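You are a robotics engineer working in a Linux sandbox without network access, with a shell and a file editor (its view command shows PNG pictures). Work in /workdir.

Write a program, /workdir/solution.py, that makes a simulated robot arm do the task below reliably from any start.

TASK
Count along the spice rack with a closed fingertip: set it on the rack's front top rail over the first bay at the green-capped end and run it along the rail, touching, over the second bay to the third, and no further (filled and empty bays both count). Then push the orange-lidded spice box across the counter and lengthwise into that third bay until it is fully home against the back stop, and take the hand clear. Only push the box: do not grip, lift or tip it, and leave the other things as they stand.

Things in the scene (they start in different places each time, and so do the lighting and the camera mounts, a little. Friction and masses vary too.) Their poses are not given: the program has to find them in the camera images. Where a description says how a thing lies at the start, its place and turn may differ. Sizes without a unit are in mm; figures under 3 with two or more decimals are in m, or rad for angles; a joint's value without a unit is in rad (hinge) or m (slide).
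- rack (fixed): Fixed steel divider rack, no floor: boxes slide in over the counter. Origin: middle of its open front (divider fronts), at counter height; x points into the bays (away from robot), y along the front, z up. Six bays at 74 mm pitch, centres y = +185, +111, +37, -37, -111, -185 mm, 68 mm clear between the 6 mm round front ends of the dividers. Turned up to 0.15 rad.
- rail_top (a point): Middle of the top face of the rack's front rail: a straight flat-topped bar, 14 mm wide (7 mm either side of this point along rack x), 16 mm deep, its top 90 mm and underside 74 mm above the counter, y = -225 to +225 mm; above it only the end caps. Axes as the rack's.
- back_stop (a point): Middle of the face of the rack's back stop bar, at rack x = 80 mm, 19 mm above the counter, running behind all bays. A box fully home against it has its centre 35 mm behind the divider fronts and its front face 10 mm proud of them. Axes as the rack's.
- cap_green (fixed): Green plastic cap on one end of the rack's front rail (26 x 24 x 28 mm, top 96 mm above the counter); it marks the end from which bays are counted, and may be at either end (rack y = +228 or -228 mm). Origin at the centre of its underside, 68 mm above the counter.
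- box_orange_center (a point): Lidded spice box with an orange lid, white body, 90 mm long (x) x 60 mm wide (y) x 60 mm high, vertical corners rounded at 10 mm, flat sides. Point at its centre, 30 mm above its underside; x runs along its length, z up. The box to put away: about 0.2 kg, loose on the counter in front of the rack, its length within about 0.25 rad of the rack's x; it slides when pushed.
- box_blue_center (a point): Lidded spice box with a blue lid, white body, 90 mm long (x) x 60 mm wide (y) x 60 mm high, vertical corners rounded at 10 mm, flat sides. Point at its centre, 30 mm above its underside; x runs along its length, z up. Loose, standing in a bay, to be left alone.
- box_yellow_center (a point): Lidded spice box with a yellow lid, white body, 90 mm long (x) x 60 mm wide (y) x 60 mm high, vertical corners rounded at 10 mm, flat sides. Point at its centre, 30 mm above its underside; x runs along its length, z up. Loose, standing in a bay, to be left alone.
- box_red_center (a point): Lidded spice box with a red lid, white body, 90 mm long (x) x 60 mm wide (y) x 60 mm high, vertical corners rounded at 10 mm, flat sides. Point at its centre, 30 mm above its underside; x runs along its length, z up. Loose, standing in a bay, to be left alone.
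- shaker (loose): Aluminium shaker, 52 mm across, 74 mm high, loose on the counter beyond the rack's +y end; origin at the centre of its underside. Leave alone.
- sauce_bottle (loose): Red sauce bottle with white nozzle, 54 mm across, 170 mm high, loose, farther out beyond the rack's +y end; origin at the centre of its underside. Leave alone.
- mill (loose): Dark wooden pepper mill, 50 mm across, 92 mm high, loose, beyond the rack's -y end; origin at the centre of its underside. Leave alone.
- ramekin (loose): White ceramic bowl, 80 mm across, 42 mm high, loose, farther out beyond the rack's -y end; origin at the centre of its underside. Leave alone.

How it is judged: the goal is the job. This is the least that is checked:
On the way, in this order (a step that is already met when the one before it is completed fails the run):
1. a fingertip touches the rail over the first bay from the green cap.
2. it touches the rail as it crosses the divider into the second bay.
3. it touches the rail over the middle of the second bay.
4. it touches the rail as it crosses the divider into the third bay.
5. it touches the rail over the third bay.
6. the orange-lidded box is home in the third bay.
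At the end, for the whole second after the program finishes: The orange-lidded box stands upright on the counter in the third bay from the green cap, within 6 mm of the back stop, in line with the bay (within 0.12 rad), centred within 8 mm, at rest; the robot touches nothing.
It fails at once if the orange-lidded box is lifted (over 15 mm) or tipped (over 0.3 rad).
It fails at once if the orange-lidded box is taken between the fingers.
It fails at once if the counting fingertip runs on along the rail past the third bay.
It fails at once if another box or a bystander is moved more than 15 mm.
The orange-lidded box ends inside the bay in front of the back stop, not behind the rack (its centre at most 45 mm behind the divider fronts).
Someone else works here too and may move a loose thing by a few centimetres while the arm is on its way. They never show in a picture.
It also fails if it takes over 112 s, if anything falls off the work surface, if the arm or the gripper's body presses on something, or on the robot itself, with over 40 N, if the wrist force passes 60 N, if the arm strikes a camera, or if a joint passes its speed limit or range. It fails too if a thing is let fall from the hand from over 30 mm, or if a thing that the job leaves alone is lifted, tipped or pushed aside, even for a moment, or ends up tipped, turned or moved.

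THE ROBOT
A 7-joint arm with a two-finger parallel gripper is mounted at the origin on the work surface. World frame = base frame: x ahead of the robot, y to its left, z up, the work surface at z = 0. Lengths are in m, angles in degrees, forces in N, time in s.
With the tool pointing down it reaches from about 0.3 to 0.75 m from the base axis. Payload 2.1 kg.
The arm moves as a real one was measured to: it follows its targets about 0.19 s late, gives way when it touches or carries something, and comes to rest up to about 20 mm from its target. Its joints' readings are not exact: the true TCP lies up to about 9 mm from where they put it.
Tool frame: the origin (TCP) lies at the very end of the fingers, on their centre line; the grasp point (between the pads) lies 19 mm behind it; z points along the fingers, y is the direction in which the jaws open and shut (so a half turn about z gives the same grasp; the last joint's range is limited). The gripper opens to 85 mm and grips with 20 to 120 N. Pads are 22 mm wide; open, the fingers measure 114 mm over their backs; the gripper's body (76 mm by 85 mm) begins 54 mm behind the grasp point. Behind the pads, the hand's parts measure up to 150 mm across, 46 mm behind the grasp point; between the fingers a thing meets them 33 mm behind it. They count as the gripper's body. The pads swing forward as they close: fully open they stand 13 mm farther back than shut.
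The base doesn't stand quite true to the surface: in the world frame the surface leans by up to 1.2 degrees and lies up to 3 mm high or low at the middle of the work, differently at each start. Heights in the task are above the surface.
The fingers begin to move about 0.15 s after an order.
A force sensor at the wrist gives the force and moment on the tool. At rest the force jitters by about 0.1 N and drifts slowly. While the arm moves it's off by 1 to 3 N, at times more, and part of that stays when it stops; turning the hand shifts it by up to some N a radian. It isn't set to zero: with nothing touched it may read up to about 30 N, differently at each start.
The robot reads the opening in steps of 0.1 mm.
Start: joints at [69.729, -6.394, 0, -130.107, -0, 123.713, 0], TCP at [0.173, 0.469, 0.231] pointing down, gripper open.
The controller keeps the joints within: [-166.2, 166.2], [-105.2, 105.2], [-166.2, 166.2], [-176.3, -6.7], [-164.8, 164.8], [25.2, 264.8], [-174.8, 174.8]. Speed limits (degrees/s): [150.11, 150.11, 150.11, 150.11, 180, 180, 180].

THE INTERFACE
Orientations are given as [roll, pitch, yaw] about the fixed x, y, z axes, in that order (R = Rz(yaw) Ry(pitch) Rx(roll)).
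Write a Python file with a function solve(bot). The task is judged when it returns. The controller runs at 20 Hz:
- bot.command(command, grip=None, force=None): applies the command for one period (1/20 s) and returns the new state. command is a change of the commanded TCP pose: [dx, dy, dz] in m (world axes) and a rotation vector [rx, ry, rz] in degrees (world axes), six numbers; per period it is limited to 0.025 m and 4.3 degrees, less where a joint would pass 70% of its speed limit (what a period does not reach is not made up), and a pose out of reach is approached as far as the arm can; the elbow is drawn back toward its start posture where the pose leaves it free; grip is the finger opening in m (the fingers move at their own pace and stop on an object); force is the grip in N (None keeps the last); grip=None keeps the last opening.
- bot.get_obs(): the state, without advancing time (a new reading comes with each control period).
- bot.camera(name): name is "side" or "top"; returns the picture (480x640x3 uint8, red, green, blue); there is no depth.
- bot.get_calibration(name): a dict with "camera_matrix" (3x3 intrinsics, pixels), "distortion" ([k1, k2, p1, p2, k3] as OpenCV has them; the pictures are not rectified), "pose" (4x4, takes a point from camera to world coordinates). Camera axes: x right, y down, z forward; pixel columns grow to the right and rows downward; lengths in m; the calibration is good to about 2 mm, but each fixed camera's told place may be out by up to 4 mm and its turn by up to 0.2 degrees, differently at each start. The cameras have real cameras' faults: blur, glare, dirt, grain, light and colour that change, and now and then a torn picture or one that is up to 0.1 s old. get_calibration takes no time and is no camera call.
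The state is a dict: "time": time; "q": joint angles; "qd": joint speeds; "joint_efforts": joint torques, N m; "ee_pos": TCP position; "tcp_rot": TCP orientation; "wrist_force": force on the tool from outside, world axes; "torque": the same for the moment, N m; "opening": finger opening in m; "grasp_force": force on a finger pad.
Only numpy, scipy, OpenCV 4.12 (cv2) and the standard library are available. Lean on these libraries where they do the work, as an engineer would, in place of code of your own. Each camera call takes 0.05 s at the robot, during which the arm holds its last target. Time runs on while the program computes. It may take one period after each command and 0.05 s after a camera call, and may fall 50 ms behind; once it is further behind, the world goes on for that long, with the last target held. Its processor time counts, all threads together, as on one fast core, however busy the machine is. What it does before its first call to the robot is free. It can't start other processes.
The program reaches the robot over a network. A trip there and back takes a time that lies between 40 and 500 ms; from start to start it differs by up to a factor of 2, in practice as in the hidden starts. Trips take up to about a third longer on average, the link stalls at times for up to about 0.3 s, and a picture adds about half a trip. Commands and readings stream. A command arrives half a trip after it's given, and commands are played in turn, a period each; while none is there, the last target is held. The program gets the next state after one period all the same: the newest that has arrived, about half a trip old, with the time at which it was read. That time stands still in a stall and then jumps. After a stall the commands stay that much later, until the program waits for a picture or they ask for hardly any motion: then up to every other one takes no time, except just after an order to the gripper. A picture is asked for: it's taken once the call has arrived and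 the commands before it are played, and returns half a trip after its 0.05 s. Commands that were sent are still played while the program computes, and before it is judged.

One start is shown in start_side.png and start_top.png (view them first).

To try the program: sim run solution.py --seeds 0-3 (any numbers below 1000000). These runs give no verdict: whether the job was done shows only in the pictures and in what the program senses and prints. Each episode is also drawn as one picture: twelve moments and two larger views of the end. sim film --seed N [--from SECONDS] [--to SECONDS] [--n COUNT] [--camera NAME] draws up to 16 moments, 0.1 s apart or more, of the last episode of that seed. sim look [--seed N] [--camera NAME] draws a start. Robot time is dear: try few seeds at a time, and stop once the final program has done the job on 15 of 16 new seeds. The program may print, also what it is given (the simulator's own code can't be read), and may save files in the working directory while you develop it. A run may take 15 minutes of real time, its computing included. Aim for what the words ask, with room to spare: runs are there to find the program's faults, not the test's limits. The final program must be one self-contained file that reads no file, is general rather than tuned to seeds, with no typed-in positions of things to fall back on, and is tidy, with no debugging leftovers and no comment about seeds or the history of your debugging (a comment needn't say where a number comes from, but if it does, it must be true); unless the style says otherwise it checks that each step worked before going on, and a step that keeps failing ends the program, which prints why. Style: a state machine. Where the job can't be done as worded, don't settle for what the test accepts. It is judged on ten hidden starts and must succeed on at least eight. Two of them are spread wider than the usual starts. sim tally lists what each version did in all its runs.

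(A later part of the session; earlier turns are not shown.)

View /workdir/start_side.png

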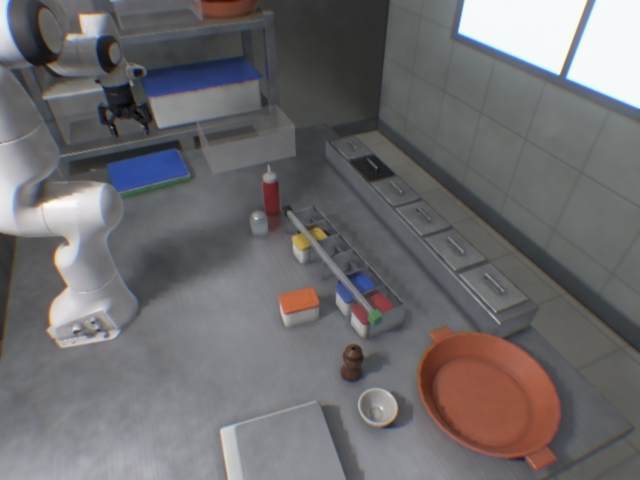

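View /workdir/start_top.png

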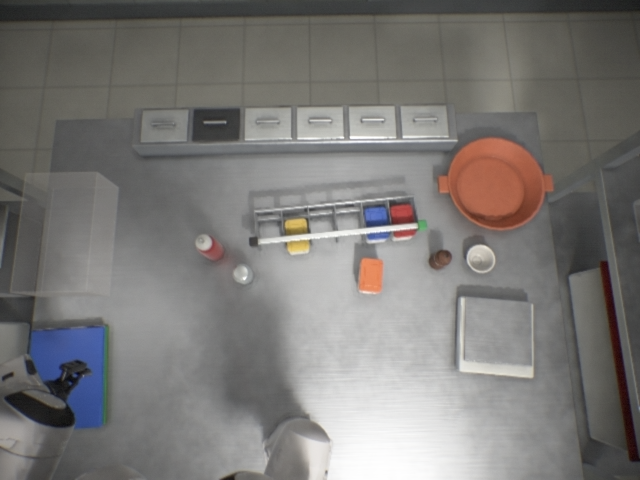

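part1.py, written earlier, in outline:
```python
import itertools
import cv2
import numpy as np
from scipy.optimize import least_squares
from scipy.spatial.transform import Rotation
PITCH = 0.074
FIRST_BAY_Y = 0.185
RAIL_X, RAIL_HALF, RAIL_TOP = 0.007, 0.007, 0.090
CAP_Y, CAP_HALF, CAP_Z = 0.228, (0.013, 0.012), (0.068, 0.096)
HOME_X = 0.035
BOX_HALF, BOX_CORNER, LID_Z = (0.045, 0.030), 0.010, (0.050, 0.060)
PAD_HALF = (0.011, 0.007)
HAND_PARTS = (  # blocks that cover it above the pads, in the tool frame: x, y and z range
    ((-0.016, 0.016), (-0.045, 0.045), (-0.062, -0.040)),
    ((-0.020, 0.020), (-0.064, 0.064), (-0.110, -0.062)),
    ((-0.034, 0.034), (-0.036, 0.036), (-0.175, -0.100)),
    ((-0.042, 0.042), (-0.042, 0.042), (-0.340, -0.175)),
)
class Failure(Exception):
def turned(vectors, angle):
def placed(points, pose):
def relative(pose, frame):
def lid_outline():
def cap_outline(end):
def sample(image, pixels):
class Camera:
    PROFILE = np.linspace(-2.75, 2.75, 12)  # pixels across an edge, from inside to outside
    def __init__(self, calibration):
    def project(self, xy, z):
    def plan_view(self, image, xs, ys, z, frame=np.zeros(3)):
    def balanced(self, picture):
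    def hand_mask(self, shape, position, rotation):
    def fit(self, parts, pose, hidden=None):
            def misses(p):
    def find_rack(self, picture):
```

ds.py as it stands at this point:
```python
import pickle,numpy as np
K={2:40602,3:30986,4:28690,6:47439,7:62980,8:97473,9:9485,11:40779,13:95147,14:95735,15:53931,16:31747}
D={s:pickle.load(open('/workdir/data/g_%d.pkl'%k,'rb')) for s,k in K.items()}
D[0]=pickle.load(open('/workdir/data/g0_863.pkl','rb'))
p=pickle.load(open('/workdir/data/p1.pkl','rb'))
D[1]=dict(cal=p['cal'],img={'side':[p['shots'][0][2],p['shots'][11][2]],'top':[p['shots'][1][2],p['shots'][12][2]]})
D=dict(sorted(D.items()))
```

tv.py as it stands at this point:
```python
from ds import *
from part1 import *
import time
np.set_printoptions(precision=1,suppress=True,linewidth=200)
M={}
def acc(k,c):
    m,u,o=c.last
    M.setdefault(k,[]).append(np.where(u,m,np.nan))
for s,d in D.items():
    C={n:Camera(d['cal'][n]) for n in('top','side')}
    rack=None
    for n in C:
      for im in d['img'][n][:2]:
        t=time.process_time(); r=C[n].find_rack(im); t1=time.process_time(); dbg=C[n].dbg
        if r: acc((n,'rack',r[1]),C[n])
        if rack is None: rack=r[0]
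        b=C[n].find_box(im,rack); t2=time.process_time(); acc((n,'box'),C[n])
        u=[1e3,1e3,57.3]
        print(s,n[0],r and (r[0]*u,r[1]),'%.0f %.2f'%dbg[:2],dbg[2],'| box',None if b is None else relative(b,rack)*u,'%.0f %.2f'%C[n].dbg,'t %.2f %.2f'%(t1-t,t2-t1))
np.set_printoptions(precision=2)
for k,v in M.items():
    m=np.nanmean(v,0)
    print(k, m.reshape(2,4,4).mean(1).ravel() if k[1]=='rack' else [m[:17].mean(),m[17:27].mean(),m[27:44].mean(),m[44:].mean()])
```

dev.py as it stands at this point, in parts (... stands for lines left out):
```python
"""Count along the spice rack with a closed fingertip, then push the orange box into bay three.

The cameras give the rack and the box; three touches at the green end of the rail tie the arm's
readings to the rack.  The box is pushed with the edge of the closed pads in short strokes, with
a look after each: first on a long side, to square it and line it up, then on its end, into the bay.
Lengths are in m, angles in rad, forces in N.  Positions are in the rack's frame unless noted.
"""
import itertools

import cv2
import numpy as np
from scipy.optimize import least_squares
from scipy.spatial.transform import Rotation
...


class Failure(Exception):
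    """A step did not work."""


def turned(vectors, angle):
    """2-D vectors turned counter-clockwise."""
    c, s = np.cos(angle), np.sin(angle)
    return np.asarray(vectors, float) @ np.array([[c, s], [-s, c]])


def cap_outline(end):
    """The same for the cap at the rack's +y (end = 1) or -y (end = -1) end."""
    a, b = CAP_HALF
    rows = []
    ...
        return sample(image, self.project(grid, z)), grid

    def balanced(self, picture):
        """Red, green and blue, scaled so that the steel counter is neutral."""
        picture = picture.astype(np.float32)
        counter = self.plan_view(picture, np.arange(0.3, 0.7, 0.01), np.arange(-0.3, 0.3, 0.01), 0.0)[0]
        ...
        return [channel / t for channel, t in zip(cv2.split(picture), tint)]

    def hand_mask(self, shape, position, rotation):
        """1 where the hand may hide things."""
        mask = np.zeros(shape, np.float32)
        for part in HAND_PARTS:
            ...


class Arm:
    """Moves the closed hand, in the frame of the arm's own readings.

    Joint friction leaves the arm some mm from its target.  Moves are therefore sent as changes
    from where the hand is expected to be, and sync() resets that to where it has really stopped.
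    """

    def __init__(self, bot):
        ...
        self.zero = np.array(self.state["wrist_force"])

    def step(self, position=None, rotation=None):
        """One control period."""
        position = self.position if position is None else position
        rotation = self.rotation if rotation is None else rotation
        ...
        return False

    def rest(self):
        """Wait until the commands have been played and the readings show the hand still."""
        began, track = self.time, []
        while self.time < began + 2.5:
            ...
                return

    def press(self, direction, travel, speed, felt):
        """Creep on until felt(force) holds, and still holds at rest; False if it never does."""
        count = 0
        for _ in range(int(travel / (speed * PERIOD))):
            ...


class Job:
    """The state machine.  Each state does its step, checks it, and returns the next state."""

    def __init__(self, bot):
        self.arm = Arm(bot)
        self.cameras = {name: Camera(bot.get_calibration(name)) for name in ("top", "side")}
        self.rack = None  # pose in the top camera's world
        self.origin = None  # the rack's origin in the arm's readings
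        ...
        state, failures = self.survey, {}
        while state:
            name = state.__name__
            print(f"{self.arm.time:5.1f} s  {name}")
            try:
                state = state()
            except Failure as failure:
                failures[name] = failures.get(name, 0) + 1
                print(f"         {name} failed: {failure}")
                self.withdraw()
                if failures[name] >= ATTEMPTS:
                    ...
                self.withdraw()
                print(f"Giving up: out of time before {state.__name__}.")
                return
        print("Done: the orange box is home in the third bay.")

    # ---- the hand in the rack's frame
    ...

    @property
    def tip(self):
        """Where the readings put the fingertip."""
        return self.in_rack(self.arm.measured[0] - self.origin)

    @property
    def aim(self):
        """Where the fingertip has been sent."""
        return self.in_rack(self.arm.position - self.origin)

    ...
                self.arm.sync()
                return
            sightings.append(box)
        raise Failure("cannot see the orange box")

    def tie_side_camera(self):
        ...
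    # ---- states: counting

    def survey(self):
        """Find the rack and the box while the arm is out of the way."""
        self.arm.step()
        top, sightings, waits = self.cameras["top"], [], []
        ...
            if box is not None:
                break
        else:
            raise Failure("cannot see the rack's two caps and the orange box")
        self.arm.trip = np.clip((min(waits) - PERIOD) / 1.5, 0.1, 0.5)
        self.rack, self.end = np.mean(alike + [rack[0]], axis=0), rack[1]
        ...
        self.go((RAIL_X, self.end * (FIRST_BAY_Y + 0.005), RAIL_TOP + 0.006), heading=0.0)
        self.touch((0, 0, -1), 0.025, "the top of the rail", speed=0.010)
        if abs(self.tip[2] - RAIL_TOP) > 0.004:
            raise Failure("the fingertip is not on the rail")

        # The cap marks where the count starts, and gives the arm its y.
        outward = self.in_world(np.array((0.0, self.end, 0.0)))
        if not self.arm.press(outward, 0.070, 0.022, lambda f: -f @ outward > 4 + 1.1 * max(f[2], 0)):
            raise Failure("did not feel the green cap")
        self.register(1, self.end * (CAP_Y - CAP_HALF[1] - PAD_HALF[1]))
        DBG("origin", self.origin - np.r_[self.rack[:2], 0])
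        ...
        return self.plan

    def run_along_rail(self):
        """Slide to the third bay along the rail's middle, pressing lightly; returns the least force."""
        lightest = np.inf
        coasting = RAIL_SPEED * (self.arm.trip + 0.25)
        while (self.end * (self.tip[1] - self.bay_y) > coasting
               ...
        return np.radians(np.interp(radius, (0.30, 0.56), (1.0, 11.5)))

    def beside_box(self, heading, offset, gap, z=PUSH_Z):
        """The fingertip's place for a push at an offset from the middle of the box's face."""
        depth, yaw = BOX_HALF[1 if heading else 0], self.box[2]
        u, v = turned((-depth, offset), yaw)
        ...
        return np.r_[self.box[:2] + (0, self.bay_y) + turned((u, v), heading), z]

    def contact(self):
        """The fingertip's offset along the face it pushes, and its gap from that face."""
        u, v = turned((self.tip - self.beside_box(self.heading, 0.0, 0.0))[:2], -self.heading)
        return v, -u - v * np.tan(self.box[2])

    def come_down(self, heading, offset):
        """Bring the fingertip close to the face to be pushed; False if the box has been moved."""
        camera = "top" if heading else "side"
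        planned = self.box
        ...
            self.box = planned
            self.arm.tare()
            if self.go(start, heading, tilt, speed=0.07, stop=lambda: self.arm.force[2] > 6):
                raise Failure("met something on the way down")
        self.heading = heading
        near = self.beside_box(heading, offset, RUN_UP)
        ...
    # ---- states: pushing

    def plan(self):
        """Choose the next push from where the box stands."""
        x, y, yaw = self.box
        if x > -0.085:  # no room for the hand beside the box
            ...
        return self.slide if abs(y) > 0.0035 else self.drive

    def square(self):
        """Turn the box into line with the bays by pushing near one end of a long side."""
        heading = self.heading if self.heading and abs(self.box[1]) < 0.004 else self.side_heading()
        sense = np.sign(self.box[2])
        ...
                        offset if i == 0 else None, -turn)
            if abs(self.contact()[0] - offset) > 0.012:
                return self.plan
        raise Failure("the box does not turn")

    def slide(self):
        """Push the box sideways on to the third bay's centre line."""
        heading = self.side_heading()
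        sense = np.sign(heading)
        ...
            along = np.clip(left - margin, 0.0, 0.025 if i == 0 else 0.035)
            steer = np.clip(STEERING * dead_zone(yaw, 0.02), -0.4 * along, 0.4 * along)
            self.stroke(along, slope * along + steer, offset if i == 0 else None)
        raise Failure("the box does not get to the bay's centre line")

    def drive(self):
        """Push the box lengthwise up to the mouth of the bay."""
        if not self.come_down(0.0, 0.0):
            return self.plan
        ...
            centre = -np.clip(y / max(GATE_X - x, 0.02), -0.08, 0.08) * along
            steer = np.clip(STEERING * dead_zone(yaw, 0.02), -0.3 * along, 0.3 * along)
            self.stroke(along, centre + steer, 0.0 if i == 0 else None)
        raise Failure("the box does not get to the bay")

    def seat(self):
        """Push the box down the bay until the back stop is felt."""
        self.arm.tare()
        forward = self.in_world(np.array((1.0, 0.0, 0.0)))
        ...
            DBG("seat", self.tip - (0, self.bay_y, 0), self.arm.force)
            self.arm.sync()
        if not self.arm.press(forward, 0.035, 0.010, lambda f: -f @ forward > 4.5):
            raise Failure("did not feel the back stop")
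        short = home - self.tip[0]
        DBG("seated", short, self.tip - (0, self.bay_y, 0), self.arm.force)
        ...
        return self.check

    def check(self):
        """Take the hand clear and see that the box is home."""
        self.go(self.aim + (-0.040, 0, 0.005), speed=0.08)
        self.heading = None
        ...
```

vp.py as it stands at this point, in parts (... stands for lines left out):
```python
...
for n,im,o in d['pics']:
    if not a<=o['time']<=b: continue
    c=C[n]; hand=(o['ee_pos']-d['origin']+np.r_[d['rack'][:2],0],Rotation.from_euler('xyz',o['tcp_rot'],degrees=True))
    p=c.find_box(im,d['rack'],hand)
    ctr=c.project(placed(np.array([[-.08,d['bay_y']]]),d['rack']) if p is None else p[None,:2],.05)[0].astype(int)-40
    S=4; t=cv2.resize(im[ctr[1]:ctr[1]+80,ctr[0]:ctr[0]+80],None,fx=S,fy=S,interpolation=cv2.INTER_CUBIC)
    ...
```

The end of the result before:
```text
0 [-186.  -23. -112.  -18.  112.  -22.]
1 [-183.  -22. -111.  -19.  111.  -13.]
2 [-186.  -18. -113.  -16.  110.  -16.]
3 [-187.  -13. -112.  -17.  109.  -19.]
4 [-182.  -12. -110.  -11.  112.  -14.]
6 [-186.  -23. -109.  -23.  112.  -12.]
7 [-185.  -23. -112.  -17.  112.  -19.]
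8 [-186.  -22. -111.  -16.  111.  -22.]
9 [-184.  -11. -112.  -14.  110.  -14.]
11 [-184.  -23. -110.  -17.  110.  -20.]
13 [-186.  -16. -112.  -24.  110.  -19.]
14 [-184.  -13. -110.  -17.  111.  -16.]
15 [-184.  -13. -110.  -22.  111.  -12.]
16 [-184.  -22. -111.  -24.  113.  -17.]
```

```bash
cd /workdir; cat > src.py <<'E'
"""Count along the spice rack with a closed fingertip, then push the orange box into bay three.

The cameras find the rack and the box.  Touches on the rail and its green cap, all over the first
bay, tie the arm's readings to the rack.  The box is pushed with the edge of the closed pads in
short strokes with a look after each: on a long side to square it and line it up, then on its end.

    survey -> feel_rack -> count -> plan -> drive -> seat -> check
                                    plan <-> square, slide

Lengths are in m, angles in rad, forces in N.  Poses are (x, y, yaw).
"""
import itertools

import cv2
import numpy as np
from scipy.optimize import least_squares
from scipy.spatial.transform import Rotation

# The rack, in its own frame.
PITCH, FIRST_BAY_Y = 0.074, 0.185
RAIL_X, RAIL_HALF, RAIL_TOP = 0.007, 0.007, 0.090
CAP_Y, CAP_HALF, CAP_Z = 0.228, (0.013, 0.012), (0.068, 0.096)
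HOME_X = 0.035

# The box.
BOX_HALF, BOX_CORNER, LID_Z = (0.045, 0.030), 0.010, (0.050, 0.060)

# The closed hand, in the tool frame.
PAD_HALF = (0.011, 0.007)
HAND_PARTS = (  # blocks that cover it above the pads: x, y and z range
    ((-0.016, 0.016), (-0.045, 0.045), (-0.062, -0.040)),
    ((-0.020, 0.020), (-0.064, 0.064), (-0.110, -0.062)),
    ((-0.034, 0.034), (-0.036, 0.036), (-0.175, -0.100)),
    ((-0.042, 0.042), (-0.042, 0.042), (-0.340, -0.175)),
)

# Moving.
PERIOD = 0.05
TURN_RATE = 0.85  # rad/s, on average over a move
FORCE_LIMIT = 30.0
DEADLINE = 107.0  # s; leaves time to take the hand clear
ATTEMPTS = 3
TRAVEL_Z, HOVER_Z, PUSH_Z = 0.230, 0.122, 0.027
TOUCH_FORCE, RAIL_FORCE, BLOCKED_FORCE = 3.0, 7.0, 6.0
RAIL_SPEED, PUSH_SPEED = 0.035, 0.035

# Pushing.
STAND_OFF, RUN_UP = 0.026, 0.008  # gap to the box on coming down, and at the last look before contact
FRICTION_RADIUS = 0.035  # how far from its centre the counter's friction acts on the box
STEERING = 0.045  # sideways move of the fingertip per rad of unwanted turn
LANE_X = (-0.110, -0.098)  # where the box crosses the counter, clear of the other boxes
LAST_SIDE_X = -0.072  # nearer the rack than this there is no room for the hand beside the box
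MOUTH_X = -0.052  # the box's centre just before its nose reaches the dividers


class Failure(Exception):
    """A step did not work."""


class OutOfTime(Exception):
    """The time for the job is used up."""


def turned(vectors, angle):
    """2-D vectors turned counter-clockwise."""
    c, s = np.cos(angle), np.sin(angle)
    return np.asarray(vectors, float) @ np.array([[c, s], [-s, c]])


def placed(points, pose):
    """2-D points of the frame at pose, in the frame that pose is given in."""
    return turned(points, pose[2]) + pose[:2]


def relative(pose, frame):
    """A pose as seen from another."""
    return np.r_[turned(pose[:2] - frame[:2], -frame[2]), pose[2] - frame[2]]


def alike(pose, other, distance, angle):
    return np.linalg.norm(pose[:2] - other[:2]) < distance and abs(pose[2] - other[2]) < angle


def dead_zone(value, width):
    return value - np.clip(value, -width, width)


# ------------------------------------------------------------------------------------- seeing

def lid_outline():
    """Points on the lid's straight edges, one per row: x, y, outward normal, lowest and highest z."""
    a, b = np.array(BOX_HALF) - BOX_CORNER
    rows = []
    for s in (-1, 1):
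        rows += [(x, s * BOX_HALF[1], 0, s, *LID_Z) for x in np.linspace(-a, a, 17)]
        rows += [(s * BOX_HALF[0], y, s, 0, *LID_Z) for y in np.linspace(-b, b, 10)]
    return np.array(rows)


def cap_outline(end):
    """The same for the cap at the rack's +y (end = 1) or -y (end = -1) end."""
    a, b = CAP_HALF
    rows = []
    for t, s in itertools.product(np.linspace(-0.005, 0.005, 4), (-1, 1)):
        lowest = CAP_Z[0] if s == end else RAIL_TOP
        rows.append((RAIL_X + s * a, end * CAP_Y + t, s, 0, *CAP_Z))
        rows.append((RAIL_X + t, end * CAP_Y + s * b, 0, s, lowest, CAP_Z[1]))
    return np.array(rows)


def sample(image, pixels):
    return cv2.remap(image, pixels.astype(np.float32), None, cv2.INTER_LINEAR,
                     borderMode=cv2.BORDER_REPLICATE)


def peak(image):
    return np.unravel_index(image.argmax(), image.shape)


class Camera:
    """One fixed camera: finds the rack and the box in its pictures, in world coordinates."""

    PROFILE = np.arange(-2.75, 3, 0.5)  # pixels across an edge, from inside to outside

    def __init__(self, calibration):
        self.matrix = np.array(calibration["camera_matrix"], float)
        self.distortion = np.array(calibration["distortion"], float)
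        inverse = np.linalg.inv(calibration["pose"])
        self.rvec, self.tvec = cv2.Rodrigues(inverse[:3, :3])[0], inverse[:3, 3].copy()

    def project(self, xy, z):
        points = np.concatenate([xy, np.broadcast_to(z, xy.shape[:-1])[..., None]], axis=-1)
        pixels = cv2.projectPoints(points.reshape(-1, 3), self.rvec, self.tvec, self.matrix, self.distortion)[0]
        return pixels.reshape(xy.shape)

    def plan_view(self, images, xs, ys, z, frame=(0.0, 0.0, 0.0)):
        """The images resampled on a level grid at height z, and then the grid's world points."""
        grid = placed(np.stack(np.meshgrid(xs, ys, indexing="ij"), axis=-1), frame)
        pixels = self.project(grid, z)
        return [sample(image, pixels) for image in images] + [grid]

    def balanced(self, picture):
        """Red, green and blue, scaled so that the steel counter is neutral."""
        picture = picture.astype(np.float32)
        counter, _ = self.plan_view([picture], np.arange(0.3, 0.7, 0.01), np.arange(-0.3, 0.3, 0.01), 0.0)
        counter = counter.reshape(-1, 3) + 1
        brightest = counter.max(axis=1)
        unclipped = counter[brightest <= max(245, np.percentile(brightest, 10))]
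        tint = np.median(unclipped / unclipped.mean(axis=1, keepdims=True), axis=0)
        return cv2.split(picture / tint)

    def hand_mask(self, shape, position, rotation):
        """1 where the hand may hide things."""
        mask = np.zeros(shape, np.float32)
        for part in HAND_PARTS:
            corners = position + rotation.apply(list(itertools.product(*part)))
            pixels = self.project(corners[:, :2], corners[:, 2])
            cv2.fillConvexPoly(mask, cv2.convexHull(pixels.round().astype(np.int32)), 1.0)
        return mask

    def fit(self, parts, pose, hidden=None):
        """Fit the pose so that each outline lies where its image steps down; parts is a list of
        (image, outline).  Returns the pose and, per outline point, whether an edge is there."""
        outline = np.vstack([rows for _, rows in parts])
        owner = np.concatenate([np.full(len(rows), i) for i, (_, rows) in enumerate(parts)])
        xy, tangent, bottom, top = outline[:, :2], turned(outline[:, 2:4], np.pi / 2), *outline[:, 4:].T

        def misses(trial):
            return ((self.project(placed(xy, trial), z) - edge) * across).sum(axis=1)

        for _ in range(5):
            low, high = self.project(placed(xy, pose), bottom), self.project(placed(xy, pose), top)
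            along = self.project(placed(xy + 1e-3 * tangent, pose), top) - high
            across = turned(along, np.pi / 2) / np.linalg.norm(along, axis=1, keepdims=True)
            z = np.where(((low - high) * across).sum(axis=1) > 0, bottom, top)  # the silhouette's height
            centre = self.project(placed(xy, pose), z)
            lines = centre[:, None] + self.PROFILE[:, None] * across[:, None]
            values = np.vstack([sample(image, lines[owner == i]) for i, (image, _) in enumerate(parts)])
            outside = values[:, -2:].mean(axis=1)
            step = np.maximum(values[:, :2].mean(axis=1) - outside, 1e-3)
            usual = np.array([np.percentile(step[owner == i], 70) for i in range(len(parts))])[owner]
            usable = step > np.maximum(0.3 * usual, 4)
            if hidden is not None:
                usable &= sample(hidden, lines[:, :8]).max(axis=1) < 0.5
            if usable.sum() < 10:
                return pose, np.zeros(len(xy), bool)
            filled = ((values[:, 1:-1] - outside[:, None]) / step[:, None]).mean(axis=1)
            edge = centre + across * 5.0 * (np.clip(filled, 0, 1) - 0.5)[:, None]
            pose = least_squares(lambda trial: misses(trial)[usable], pose, loss="soft_l1", f_scale=0.4,
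                                 x_scale=(1e-3, 1e-3, 1e-2), xtol=1e-4, max_nfev=5).x
        return pose, usable & (np.abs(misses(pose)) < 1.0)

    def find_rack(self, picture):
        """The rack's pose and the end (1 or -1) that has the green cap, or None."""
        r, g, b = self.balanced(picture)
        green, grey = g - np.maximum(r, b), (r + g + b) / 3
        green_view, grey_view, grid = self.plan_view(
            [green, grey], np.arange(0.35, 0.80, 0.003), np.arange(-0.48, 0.48, 0.003), RAIL_TOP)
        green_at = grid[peak(cv2.blur(green_view, (7, 7)) - cv2.blur(green_view.clip(0), (21, 21)))]
        end = 1 if green_at[1] > 0 else -1

        # The black cap lies a rail's length away and is darker than what is round it.
        shade = cv2.blur(np.log(grey_view + 10), (5, 5))
        ring = turned((8, 0), 0)[0] * np.exp(1j * np.arange(8) * np.pi / 4)
        around = np.sort([np.roll(shade, (round(p.real), round(p.imag)), axis=(0, 1)) for p in ring], axis=0)
        span = end * (green_at - grid)
        yaws = np.arctan2(-span[..., 0], span[..., 1])
        possible = (np.abs(np.linalg.norm(span, axis=2) - 2 * CAP_Y) < 0.012) & (np.abs(yaws) < 0.3)
        black = peak(np.where(possible, around[:4].mean(axis=0) - shade, -np.inf))

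        pose = np.r_[(green_at + grid[black]) / 2 - turned((RAIL_X, 0), yaws[black]), yaws[black]]
        pose, found = self.fit([(green, cap_outline(end)), (-grey, cap_outline(-end))], pose)
        self.dbg = found.reshape(2, -1).mean(axis=1)  # DBG
        return (pose, end) if found.reshape(2, -1).mean(axis=1).min() >= 0.5 else None

    def find_box(self, picture, rack, expected=None, hand=None):
        """The orange box's pose, or None.  Where it is expected, part of its lid is enough."""
        r, g, b = self.balanced(picture)
        orange = np.minimum.reduce([r - b, 3.5 * (r - g), 3 * (g - b)])  # low for red and for yellow
        outline = lid_outline()
        hidden = None if hand is None else self.hand_mask(orange.shape, *hand)

        def fitted(start, share):
            pose, found = self.fit([(orange, outline)], start, hidden)
            on_ends = found[outline[:, 2] != 0].sum()
            on_a_side = max(found[outline[:, 3] == s].sum() for s in (-1, 1))
            self.dbg = int(share * 100), int(found.mean() * 100)  # DBG
            return pose if found.mean() >= share and on_ends >= 6 and on_a_side >= 10 else None

        pose = None if expected is None else fitted(expected, 0.45)
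        if pose is not None:
            return pose

        # Otherwise search the counter in front of the rack for a lid-shaped orange patch.
        cell = 0.003
        view, grid = self.plan_view([orange.clip(0)], np.arange(-0.33, 0.12, cell),
                                    np.arange(-0.28, 0.28, cell), np.mean(LID_Z), rack)
        offsets = np.stack(np.mgrid[-22:23, -22:23], axis=-1) * cell
        matches = []
        for yaw in np.linspace(-0.7, 0.7, 15):
            beyond = (np.abs(turned(offsets, -yaw)) - BOX_HALF).max(axis=-1)
            lid, rim = beyond < 0, (beyond > 0.002) & (beyond < 0.012)
            score = cv2.filter2D(view, -1, (lid / lid.sum() - rim / rim.sum()).astype(np.float32))
            matches.append((score.max(), *grid[peak(score)], rack[2] + yaw))
        return fitted(np.array(max(matches)[1:]), 0.65)


# ------------------------------------------------------------------------------------- moving

class Arm:
    """Moves the closed hand, in the frame of the arm's own readings.

    Joint friction leaves the arm some mm from its target.  Moves are therefore sent as changes
    from where the hand is meant to be, and sync() resets that to where it has really stopped.
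    """

    DOWN = Rotation.from_euler("x", np.pi)

    def __init__(self, bot):
        self.bot = bot
        self.state = bot.get_obs()
        self.position, self.rotation = self.measured
        self.zero = np.array(self.state["wrist_force"])
        self.trip = 0.5  # s, to the robot and back
        self.deadline = DEADLINE

    @property
    def time(self):
        return self.state["time"]

    @property
    def measured(self):
        return np.array(self.state["ee_pos"]), Rotation.from_euler("xyz", self.state["tcp_rot"], degrees=True)

    @property
    def force(self):
        return np.array(self.state["wrist_force"]) - self.zero

    def sync(self):
        self.position, self.rotation = self.measured

    def tare(self):
        self.zero = np.array(self.state["wrist_force"])

    def step(self, position=None, rotation=None):
        """One control period."""
        if self.time > self.deadline:
            raise OutOfTime
        position = self.position if position is None else position
        rotation = self.rotation if rotation is None else rotation
        change = position - self.position
        if change.any() and -self.force @ change / np.linalg.norm(change) > FORCE_LIMIT:
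            raise Failure("the hand is pressing on something")
        turn = (rotation * self.rotation.inv()).as_rotvec(degrees=True)
        self.state = self.bot.command(np.r_[change, turn], grip=0.0, force=60.0)
        self.position, self.rotation = position, rotation

    def move(self, position, rotation, speed, stop=None):
        """A smooth straight move; True if stop() cut it short.  Lean and yaw change independently,
        so that going from one side of the box to the other takes the hand through upright."""
        start = np.r_[self.position, (self.rotation * self.DOWN).as_euler("XYZ")]
        change = np.r_[position, (rotation * self.DOWN).as_euler("XYZ")] - start
        duration = max(np.linalg.norm(change[:3]) / speed, np.linalg.norm(change[3:]) / TURN_RATE, 0.25)
        for t in np.linspace(0, 1, int(np.ceil(duration / PERIOD)) + 1)[1:]:
            pose = start + t * t * (3 - 2 * t) * change
            self.step(pose[:3], Rotation.from_euler("XYZ", pose[3:]) * self.DOWN)
            if stop and stop():
                return True
        return False

    def rest(self):
        """Wait until the commands have been played and the readings show the hand still."""
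        began, track = self.time, []
        while self.time < began + 2.5:
            self.step()
            track.append((self.time, self.measured[0]))
            earlier = [position for time, position in track if time < self.time - 0.09]
            if (self.time > began + self.trip + 0.25 and earlier
                    and np.linalg.norm(earlier[-1] - track[-1][1]) < 0.0005):
                return

    def press(self, direction, travel, speed, felt):
        """Creep on until felt(force) holds, and still holds at rest; False if it never does."""
        streak = 0
        for _ in range(int(travel / (speed * PERIOD))):
            self.step(self.position + direction * speed * PERIOD)
            streak = streak + 1 if felt(self.force) else 0
            if streak >= 2:
                self.rest()
                if felt(self.force):
                    return True
                streak = 0
        self.rest()
        return felt(self.force)

    def picture(self, name):
        """A picture; the wait for it, a period and a trip and a half, also shows the trip's length."""
        asked = self.bot.get_obs()["time"]
        image = self.bot.camera(name)
        self.state = self.bot.get_obs()
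        self.trip = np.clip((self.time - asked - PERIOD) / 1.5, min(0.15, self.trip), self.trip)
        return image


# ------------------------------------------------------------------------------------ the job

class Job:
    """The state machine.  Each state does its step, checks it, and returns the next state.

    Points are in the rack's frame.  A heading is the direction of a push: 0 into the bays,
    +-pi/2 along the rack.  Across a push, left is positive.
    """

    def __init__(self, bot):
        self.arm = Arm(bot)
        self.cameras = {name: Camera(bot.get_calibration(name)) for name in ("top", "side")}
        self.rack = None  # its pose as the top camera has it
        self.origin = None  # its origin as the arm's readings have it
        self.end = None  # 1 or -1: the end with the green cap
        self.bay_y = None  # the third bay's centre line
        self.box = None  # its pose, with y taken from that line
        self.side_shift = None  # what makes the side camera agree with the top camera on the box
        self.heading = None  # of the push that the hand is set up for
        self.touching = False  # whether the fingertip has been brought up to the box

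    def run(self):
        try:
            self.run_states()
        except (Failure, OutOfTime) as reason:
            print(f"Giving up: {str(reason) or 'out of time'}.")
            self.arm.deadline = np.inf
            self.withdraw()
        else:
            print("Done: the orange box is home in the third bay.")

    def run_states(self):
        state, failures = self.survey, {}
        while state:
            name = state.__name__
            print(f"{self.arm.time:5.1f} s  {name}")
            try:
                state = state()
            except Failure as failure:
                failures[name] = failures.get(name, 0) + 1
                if failures[name] >= ATTEMPTS:
                    raise Failure(f"{name} keeps failing: {failure}") from failure
                print(f"         {name} failed: {failure}")
                self.withdraw()
                if state not in (self.survey, self.feel_rack, self.count):
                    state = self.plan

    # ---- the hand in the rack's frame

    def in_world(self, vector):
        return np.r_[turned(vector[:2], self.rack[2]), vector[2]]

    def in_rack(self, vector):
        return np.r_[turned(vector[:2], -self.rack[2]), vector[2]]

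    @property
    def tip(self):
        """Where the readings put the fingertip."""
        return self.in_rack(self.arm.measured[0] - self.origin)

    @property
    def aim(self):
        """Where the fingertip has been sent."""
        return self.in_rack(self.arm.position - self.origin)

    def go(self, point, heading=None, lean=0.0, speed=0.15, stop=None):
        """Move the fingertip; given a heading, the pads' edge faces that way and the hand leans back."""
        rotation = self.arm.rotation
        if heading is not None:
            rotation = Rotation.from_euler("ZYX", (self.rack[2] + heading, -lean, np.pi))
        return self.arm.move(self.origin + self.in_world(point), rotation, speed, stop)

    def settle(self):
        self.arm.rest()
        self.arm.sync()
        self.arm.tare()

    def touch(self, direction, travel, speed, force=TOUCH_FORCE):
        """Creep in a direction until something resists; False if nothing does."""
        direction = self.in_world(direction)
        return self.arm.press(direction, travel, speed, lambda f: -f @ direction > force)

    def register(self, axis, value):
        """Correct the origin: the fingertip is known to be at this value along this axis."""
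        error = self.tip[axis] - value
        if abs(error) > 0.025:
            raise Failure("the fingertip met something far from where the rail should be")
        self.origin += self.in_world(np.eye(3)[axis] * error)

    def back_off(self, distance):
        self.go(self.aim - np.r_[turned((distance, 0), self.heading), 0], speed=0.08)
        self.touching = False

    def withdraw(self):
        """Take the fingertip off whatever it is pushing, and rise."""
        if self.origin is None:
            return
        if self.heading is not None:
            self.go(self.tip, speed=0.08)
            self.back_off(0.025)
            self.heading = None
        self.go(np.r_[self.aim[:2], max(self.aim[2], HOVER_Z)])
        self.settle()

    # ---- looking

    def see_box(self, name, expected):
        """The box in one new picture, or None."""
        picture = self.arm.picture(name)
        shift = self.side_shift if name == "side" and self.side_shift is not None else np.zeros(3)
        shift = shift - (0, self.bay_y, 0)
        guess = expected - shift
        guess = np.r_[placed(guess[:2], self.rack), self.rack[2] + guess[2]]
        position, rotation = self.arm.measured
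        hand = (position - self.origin + np.r_[self.rack[:2], 0], rotation)
        pose = self.cameras[name].find_box(picture, self.rack, guess, hand)
        DBG("see", name, None if pose is None else relative(pose, self.rack) + shift, expected, "tip", self.tip - (0, self.bay_y, 0), self.cameras[name].dbg)
        return None if pose is None else relative(pose, self.rack) + shift

    def look(self, expected):
        """Update the box's pose and return the camera that saw it.  A surprise must be seen twice.
        From above the arm hides the box in a forward push; if it does so in a side push, it backs off."""
        first, second = ("side", "top") if self.heading == 0 else ("top", "side")
        if self.side_shift is None:
            first = second = "top"
        sightings = [expected]
        for attempt, name in enumerate((first, first, second, first, first)):
            if attempt == 3 and self.heading is not None:
                self.back_off(0.040 if self.heading > 0 else 0.015)
            if attempt in (0, 3):
                for _ in range(5):
                    self.arm.step()
            box = self.see_box(name, expected)
            if box is None:
                continue
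            if any(alike(box, other, 0.007, 0.08) for other in sightings):
                self.box = box
                self.arm.sync()
                return name
            sightings.append(box)
        raise Failure("cannot see the orange box")

    def still_there(self):
        """Look again at a box that has not been pushed; False if it has been moved."""
        known = self.box
        name = self.look(known)
        if not alike(self.box, known, 0.010, 0.12):
            return False
        if name == "side":
            correction = (known - self.box) * (0.6, 0.6, 0.3)
            self.side_shift = self.side_shift + correction
            self.box = self.box + correction
        return True

    # ---- states: counting

    def survey(self):
        """Find the rack and the box while the arm is out of the way."""
        self.arm.step()
        top, sightings = self.cameras["top"], []
        for _ in range(5):
            picture = self.arm.picture("top")
            sighting = top.find_rack(picture)
            if sighting is None:
                continue
            rack, end = sighting
            earlier = [pose for pose, e in sightings if e == end and alike(pose, rack, 0.004, 0.012)]
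            sightings.append(sighting)
            box = top.find_box(picture, rack) if earlier else None
            if box is not None:
                break
        else:
            raise Failure("cannot see the rack's two caps and the orange box")
        self.rack, self.end = np.mean(earlier + [rack], axis=0), end
        self.origin = np.r_[self.rack[:2], 0.0]
        self.bay_y = end * (FIRST_BAY_Y - 2 * PITCH)
        self.box = relative(box, self.rack) - (0, self.bay_y, 0)
        DBG("survey", self.rack, self.end, self.box, self.arm.trip)
        for _ in range(3):
            box = self.see_box("side", self.box)
            if box is not None and alike(box, self.box, 0.022, 0.10):
                self.side_shift = self.box - box
                break
        self.go((RAIL_X, end * FIRST_BAY_Y, TRAVEL_Z), heading=0.0, speed=0.22)
        return self.feel_rack

    def feel_rack(self):
        """Touch the rail's top and front over the first bay, to learn the arm's z and x."""
        y = self.end * FIRST_BAY_Y
        for shift in (0.0, 0.018, -0.018):
            self.go((RAIL_X + shift, y, RAIL_TOP + 0.030), heading=0.0)
            self.settle()
            self.go((RAIL_X + shift, y, RAIL_TOP + 0.018), heading=0.0)
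            if self.touch((0, 0, -1), 0.040, 0.014) and self.tip[2] > RAIL_TOP - 0.019:
                break
            self.go((RAIL_X + shift, y, RAIL_TOP + 0.030))
        else:
            raise Failure("did not feel the top of the rail")
        self.origin += self.in_world((shift, 0, 0))
        self.register(2, RAIL_TOP)

        front = RAIL_X - RAIL_HALF - PAD_HALF[0]
        self.go((RAIL_X, y, RAIL_TOP + 0.014))
        self.go((front - 0.026, y, RAIL_TOP + 0.014), speed=0.08)
        self.go((front - 0.026, y, RAIL_TOP - 0.012), speed=0.08)
        self.settle()
        self.go((front - 0.020, y, RAIL_TOP - 0.011), heading=0.0)
        if not self.touch((1, 0, 0), 0.052, 0.018):
            raise Failure("did not feel the front of the rail")
        self.register(0, front)
        self.go((front - 0.018, y, self.aim[2]), speed=0.08)
        self.go((front - 0.018, y, RAIL_TOP + 0.020), speed=0.08)
        return self.count

    def count(self):
        """Set the fingertip on the rail over the first bay and run it along to the third."""
        y = self.end * FIRST_BAY_Y
        self.go((RAIL_X, y, RAIL_TOP + 0.014), heading=0.0, speed=0.08)
        self.settle()
        self.go((RAIL_X, y, RAIL_TOP + 0.005), heading=0.0)
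        if not self.touch((0, 0, -1), 0.025, 0.012) or abs(self.tip[2] - RAIL_TOP) > 0.004:
            raise Failure("the fingertip is not on the rail")

        # The cap marks where the count starts and gives the arm its y; it resists more than friction can.
        outward = self.in_world((0, self.end, 0))
        if not self.arm.press(outward, 0.080, 0.022, lambda f: -f @ outward > 3.5 + 1.15 * max(f[2], 0)):
            raise Failure("did not feel the green cap")
        self.register(1, self.end * (CAP_Y - CAP_HALF[1] - PAD_HALF[1]))
        DBG("origin", self.origin - np.r_[self.rack[:2], 0], self.arm.force)

        lightest = self.run_along_rail()
        x, y, _ = self.tip
        DBG("count", self.tip, lightest)
        if lightest < 1.0 or abs(y - self.bay_y) > 0.020 or abs(x - RAIL_X) > RAIL_HALF:
            raise Failure("the fingertip did not stay on the rail as far as the third bay")
        self.register(2, RAIL_TOP)
        self.go((RAIL_X, y, RAIL_TOP + 0.004), speed=0.08)
        self.go((RAIL_X, y, HOVER_Z + 0.005), speed=0.10)
        return self.plan

    def run_along_rail(self):
        """Slide to the third bay along the rail's middle, pressing lightly; returns the least
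        force met once the first bay's middle is passed."""
        lightest = np.inf
        coasting = RAIL_SPEED * (self.arm.trip + 0.35)
        while (self.end * (self.tip[1] - self.bay_y) > coasting
               and self.end * (self.aim[1] - self.bay_y) > -0.026):
            velocity = (0.6 * (RAIL_X - self.tip[0]), -self.end * RAIL_SPEED,
                        0.0005 * np.clip(self.arm.force[2] - RAIL_FORCE, -8, 8))
            self.arm.step(self.arm.position + PERIOD * self.in_world(velocity))
            if self.end * self.tip[1] < FIRST_BAY_Y:
                lightest = min(lightest, self.arm.force[2])
        self.arm.rest()
        return min(lightest, self.arm.force[2])

    # ---- strokes

    def lean(self, heading, point):
        """How far the hand leans away from the box.  In a side push, enough for the top camera to
        see past the arm, but less near the things beyond the rack's ends.  In a forward push, only
        so far that joint 6 stays about ten degrees short of its singularity."""
        if heading > 0:
            return np.radians(np.interp(point[1], (-0.17, -0.09), (22, 36)))
        if heading < 0:
            return np.radians(np.interp(point[1], (0.10, 0.18), (28, 12)))
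        radius = np.linalg.norm((self.origin + self.in_world(point))[:2])
        return np.radians(np.interp(radius, (0.30, 0.56), (1.0, 11.5)))

    def push_to(self, point, speed, stop=None):
        return self.go(point, self.heading, self.lean(self.heading, point), speed, stop)

    def beside_box(self, heading, offset, gap):
        """The fingertip's place for a push at an offset from the middle of the box's face."""
        yaw = self.box[2]
        face = turned((-BOX_HALF[1 if heading else 0], offset), yaw + heading)
        face = np.r_[self.box[:2] + (0, self.bay_y) + face, PUSH_Z]
        gap += PAD_HALF[0] * np.cos(self.lean(heading, face)) + PAD_HALF[1] * abs(yaw)
        return face - np.r_[turned((gap, 0), heading), 0]

    def contact(self):
        """The fingertip's offset along the face it pushes, and its gap from that face."""
        along, across = turned((self.tip - self.beside_box(self.heading, 0.0, 0.0))[:2], -self.heading)
        return across, -along - across * np.tan(self.box[2])

    def come_down(self, heading, offset):
        """Bring the fingertip close to the face to be pushed; False if the box has been moved."""
        start = self.beside_box(heading, offset, STAND_OFF)
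        is_down = self.aim[2] < LID_Z[1] + 0.020
        if is_down:
            self.back_off(max(STAND_OFF - 0.006 - self.contact()[1], 0.0))
        if is_down and heading == self.heading:
            self.push_to(start, 0.08)
        else:
            if is_down:
                self.go(np.r_[self.aim[:2], HOVER_Z - 0.015])
            self.heading = heading
            self.push_to(np.r_[start[:2], HOVER_Z], 0.15)
            if not self.still_there():
                return False
            self.arm.tare()
            if self.push_to(start, 0.08, stop=lambda: self.arm.force[2] > BLOCKED_FORCE):
                raise Failure("met something on the way down")
        self.touching = False
        near = self.beside_box(heading, offset, RUN_UP)
        self.push_to(near, PUSH_SPEED)
        if not self.still_there():
            return False
        if abs(self.tip[2] - PUSH_Z) > 0.015:
            raise Failure("the fingertip did not get down beside the box")
        self.arm.tare()
        return True

    def stroke(self, offset, along, across, turn=0.0):
        """Close in on the face at the offset if need be, move the fingertip on by (along, across),
        and look.  turn is how far this is meant to turn the box."""
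        if not self.touching:
            self.push_to(self.beside_box(self.heading, offset, 0.0), 0.025)
            self.touching = True
        self.push_to(np.r_[self.aim[:2] + turned((along, across), self.heading), PUSH_Z], PUSH_SPEED)
        travel = turned((along - abs(turn * offset), across + turn * BOX_HALF[1]), self.heading)
        self.look(self.box + np.r_[travel, turn])
        DBG("   contact", self.contact(), self.arm.force)
        if np.linalg.norm(self.arm.force[:2]) > BLOCKED_FORCE:
            raise Failure("the box is blocked")

    def steer(self, along):
        """The sideways move that takes the box's unwanted turn out in a stroke of this length."""
        return np.clip(STEERING * dead_zone(self.box[2], 0.03), -0.35 * along, 0.35 * along)

    def slipped(self, offset):
        """Whether the fingertip is no longer at its place on the face."""
        across, gap = self.contact()
        return abs(across - offset) > 0.013 or (self.touching and abs(gap) > 0.012)

    # ---- states: pushing

    def plan(self):
        """Choose the next push from where the box stands."""
        x, y, yaw = self.box
        if x > LAST_SIDE_X:
            if abs(y) > 0.020:
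                raise Failure("the box is too near the rack to be pushed across")
            return self.drive
        if abs(yaw) > 0.07:
            return self.square
        return self.slide if abs(y) > 0.005 else self.drive

    def square(self):
        """Turn the box into line with the bays by pushing near one end of a long side."""
        x, y, yaw = self.box
        sense = np.sign(yaw)
        offset = sense * 0.022
        if x > -0.092:  # only the end away from the rack can be reached
            heading = sense * np.pi / 2
        elif self.heading and abs(y) < 0.003:
            heading = self.heading
        else:
            heading = -np.copysign(np.pi / 2, y)
        if not self.come_down(heading, offset):
            return self.plan
        for _ in range(6):
            yaw = self.box[2]
            if sense * yaw < 0.035 or self.slipped(offset):
                return self.plan
            lever = abs(offset) + PAD_HALF[1] - BOX_HALF[1] * abs(yaw) / 2
            turn = 0.85 * np.clip(yaw, -0.3, 0.3)
            self.stroke(offset, abs(turn) * (FRICTION_RADIUS ** 2 / lever + lever), BOX_HALF[1] * turn, -turn)
        raise Failure("the box does not turn")

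    def slide(self):
        """Push the box sideways on to the third bay's centre line."""
        sense = -np.sign(self.box[1])
        lane = np.clip(0.385 - self.rack[0], *LANE_X)  # keeps the forward push within the arm's reach
        slope = np.clip(sense * (self.box[0] - lane) / abs(self.box[1]), -0.15, 0.15)
        offset = -BOX_HALF[1] * slope
        if not self.come_down(sense * np.pi / 2, offset):
            return self.plan
        for _ in range(14):
            left = -sense * self.box[1]
            if left < 0.0015 or abs(self.box[2]) > 0.15 or self.slipped(offset):
                return self.plan
            margin = 0.003 if left > 0.015 or not self.touching else 0.0
            along = np.clip(left - margin, 0.0, 0.035 if self.touching else 0.025)
            self.stroke(offset, along, slope * along + self.steer(along))
        raise Failure("the box does not get to the bay's centre line")

    def drive(self):
        """Push the box lengthwise up to the mouth of the bay."""
        def slope_to_mouth():
            return -dead_zone(self.box[1], 0.001) / max(MOUTH_X - self.box[0], 0.025)

        slope = np.clip(slope_to_mouth(), -0.22, 0.22)
        offset = -BOX_HALF[0] * slope
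        if not self.come_down(0.0, offset):
            return self.plan
        for done in range(12):
            x, y, yaw = self.box
            if x < LAST_SIDE_X and (abs(y) > 0.007 or abs(yaw) > 0.14) or self.slipped(offset):
                return self.plan
            if done and x > MOUTH_X - 0.006:
                return self.seat
            along = np.clip(MOUTH_X - x, 0.010 if x < 0 else 0.0, 0.022)
            across = np.clip(slope_to_mouth(), slope - 0.08, slope + 0.08) * along
            self.stroke(offset, along, across + self.steer(along))
        raise Failure("the box does not get to the bay")

    def seat(self):
        """Push the box down the bay until the back stop is felt."""
        forward = self.in_world((1, 0, 0))
        home = HOME_X - BOX_HALF[0] - PAD_HALF[0]
        y = self.tip[1] - np.clip(self.box[1], -0.004, 0.004)
        for x in np.linspace(min(self.aim[0], home - 0.008), home - 0.008, 3)[1:]:
            blocked = self.push_to((x, y, PUSH_Z), 0.028, stop=lambda: -self.arm.force @ forward > BLOCKED_FORCE)
            self.arm.rest()
            DBG("seat", self.tip - (0, self.bay_y, 0), self.arm.force)
            if blocked or -self.arm.force @ forward > TOUCH_FORCE:
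                break
            self.arm.sync()
        felt = self.touch((1, 0, 0), 0.035, 0.012, force=4.5)
        short = home - self.tip[0]
        DBG("seated", short, self.tip - (0, self.bay_y, 0), self.arm.force)
        self.box = np.r_[HOME_X - short, self.box[1:]]
        if not felt:
            raise Failure("did not feel the back stop")
        if short > 0.008:
            raise Failure(f"the box stuck {1000 * short:.0f} mm short of the back stop")
        return self.check

    def check(self):
        """Take the hand clear and see that the box is home."""
        self.go(self.tip + (-0.025, 0, 0.004), speed=0.08)
        self.heading = None
        self.go((-0.130, self.bay_y, 0.150), heading=0.0, lean=np.radians(10))
        self.look(np.array((HOME_X, 0.0, 0.0)))
        x, y, yaw = self.box
        if x < HOME_X - 0.005 or abs(y) > 0.007 or abs(yaw) > 0.10:
            raise Failure("the box is not square against the back stop")
        return None


def solve(bot):
    Job(bot).run()
E
python3 - <<'E'
s=open('/workdir/src.py').read()
s=s.replace("""        ring = turned((8, 0), 0)[0] * np.exp(1j * np.arange(8) * np.pi / 4)
        around = np.sort([np.roll(shade, (round(p.real), round(p.imag)), axis=(0, 1)) for p in ring], axis=0)
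""","""        ring = [turned((8, 0), k * np.pi / 4).round().astype(int) for k in range(8)]
        around = np.sort([np.roll(shade, shift, axis=(0, 1)) for shift in ring], axis=0)
""")
open('/workdir/src.py','w').write(s)
E
cat > build.sh <<'E'
cd /workdir; grep -v DBG src.py > solution.py; cat src.py devtail.py > dev.py
E
sh build.sh; sed -i 's/from part1/from src/' tr.py vp.py; sed -i "s/c.find_box(im,d\['rack'\],hand)/c.find_box(im,d['rack'],None,hand)/" vp.py
cat > tv.py <<'E'
from ds import *
from src import *
import time
np.set_printoptions(precision=1,suppress=True,linewidth=200)
u=[1e3,1e3,57.3]
for s,d in D.items():
    C={n:Camera(d['cal'][n]) for n in('top','side')}
    for i in range(2):
        t=time.process_time(); r=C['top'].find_rack(d['img']['top'][i]); t1=time.process_time(); dbg=C['top'].dbg
        b=C['top'].find_box(d['img']['top'][i],r[0]); t2=time.process_time(); d1=C['top'].dbg
        b2=C['side'].find_box(d['img']['side'][i],r[0],b)
        print(s,r[0]*u,r[1],dbg,relative(b,r[0])*u,d1,relative(b2,r[0])*u,C['side'].dbg,'t %.2f %.2f %.2f'%(t1-t,t2-t1,time.process_time()-t2))
E
OMP_NUM_THREADS=1 python3 tv.py; python3 vp.py 40779 43 67
```

View /workdir/a.png

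```text
0 [526.7 -67.9  -8.6] -1 [1. 1.] [-95.8 125.6   4.5] (65, 100) [-96.1 126.2   6.7] (45, 100) t 0.06 0.04 0.01
0 [526.7 -67.8  -8.6] -1 [1. 1.] [-95.7 125.5   4.5] (65, 100) [-96.2 126.2   6.8] (45, 100) t 0.03 0.04 0.01
1 [540.   53.    7.8] -1 [1.  0.8] [-105.8  -57.1   13.3] (65, 100) [-103.6  -60.7   13.4] (45, 100) t 0.03 0.04 0.01
1 [540.8  53.    7.7] -1 [1. 1.] [-106.1  -57.1   13.6] (65, 100) [-103.4  -60.6   13.9] (45, 100) t 0.02 0.04 0.01
2 [591.7 -97.1  -7.3] -1 [1.  0.9] [-107.9   49.6  -11.3] (65, 100) [-101.    52.7   -8.9] (45, 96) t 0.03 0.04 0.01
2 [592.4 -97.3  -7.2] -1 [1.  0.9] [-108.5   50.   -10.8] (65, 100) [-101.8   52.9   -9. ] (45, 96) t 0.03 0.04 0.01
3 [549.2 -19.6   1.6] -1 [1. 1.] [-108.3   70.8    5.7] (65, 100) [-106.2   68.5    7. ] (45, 100) t 0.02 0.04 0.01
3 [549.  -19.6   1.6] -1 [1. 1.] [-108.2   70.7    5.7] (65, 100) [-106.    68.3    7.4] (45, 100) t 0.03 0.03 0.01
4 [592.1 -28.8  -7.4] -1 [1.  0.9] [-107.5  119.8   -7.9] (65, 100) [-107.1  117.5   -7.3] (45, 100) t 0.02 0.04 0.01
4 [592.1 -28.9  -7.4] -1 [1.  0.9] [-107.4  119.9   -7.9] (65, 100) [-107.6  117.1   -6.3] (45, 100) t 0.02 0.04 0.01
6 [568.2  63.2  -2. ] 1 [1. 1.] [-117.4   95.8   -1.9] (65, 100) [-114.8  105.4   -1.7] (45, 100) t 0.02 0.04 0.01
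6 [567.8  63.   -1.9] 1 [1. 1.] [-117.    95.9   -2.2] (65, 100) [-114.2  105.8   -1.6] (45, 100) t 0.02 0.04 0.01
7 [603.3   3.6  -4.7] -1 [1. 1.] [-108.2  108.     0.9] (65, 100) [-108.1  117.8    2.1] (45, 100) t 0.02 0.04 0.01
7 [603.3   3.7  -4.7] -1 [1. 1.] [-108.1  108.     0.7] (65, 100) [-108.   117.9    1.8] (45, 100) t 0.02 0.04 0.01
8 [527.5  -2.1   4.8] 1 [1.  0.8] [-109.9  -27.9   -1.5] (65, 100) [-108.8  -30.4   -1. ] (45, 100) t 0.02 0.04 0.01
8 [527.6  -2.    4.8] 1 [1.  0.8] [-109.9  -28.    -1.6] (65, 100) [-108.7  -30.4   -1.1] (45, 100) t 0.02 0.04 0.01
9 [567.9  45.4   4.2] 1 [1.  0.9] [-99.5  12.2 -10.5] (65, 100) [-106.8   12.9  -10.1] (45, 100) t 0.02 0.04 0.01
9 [569.9  45.6   4.7] 1 [1.  0.9] [-101.6   13.1  -11.4] (65, 100) [-108.6   13.9  -10.7] (45, 98) t 0.02 0.04 0.01
11 [487.9  83.7  -8.1] 1 [1. 1.] [-113.    79.   -10.8] (65, 100) [-109.    75.7   -9.7] (45, 100) t 0.02 0.04 0.01
11 [487.6  83.6  -8. ] 1 [1.  0.9] [-112.3   77.7  -10.1] (65, 100) [-108.8   77.    -9.7] (45, 100) t 0.02 0.04 0.01
13 [591.9  53.6  -4.2] -1 [1.  0.8] [-119.1   24.1  -11.1] (65, 100) [-121.3   18.6  -10.7] (45, 100) t 0.02 0.04 0.01
13 [592.   53.9  -4.2] -1 [1.  0.8] [-118.8   23.9  -11.5] (65, 100) [-121.4   18.   -11.4] (45, 100) t 0.02 0.04 0.01
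14 [555.4  82.3   6.3] 1 [1. 1.] [-116.3   95.5  -14. ] (65, 100) [-118.5   87.6  -12.3] (45, 100) t 0.02 0.04 0.01
14 [555.4  82.4   6.3] 1 [1. 1.] [-116.7   95.4  -14.1] (65, 100) [-118.6   87.4  -12.4] (45, 100) t 0.02 0.04 0.01
15 [599.2  91.2  -8. ] 1 [1. 1.] [-111.5   21.9    8. ] (65, 100) [-109.    19.7    8.7] (45, 100) t 0.02 0.04 0.01
15 [599.1  91.2  -8. ] 1 [1. 1.] [-111.2   21.9    7.9] (65, 100) [-108.7   19.7    9.4] (45, 100) t 0.02 0.04 0.01
16 [589.9 -54.4  -2.3] -1 [1. 1.] [-101.4  -21.2    2.1] (65, 100) [-94.5 -17.5   2.8] (45, 100) t 0.02 0.04 0.01
16 [589.4 -54.3  -2.3] -1 [0.9 1. ] [-101.2  -21.     1.5] (65, 100) [-94.2 -17.6   2.8] (45, 100) t 0.02 0.04 0.01
```

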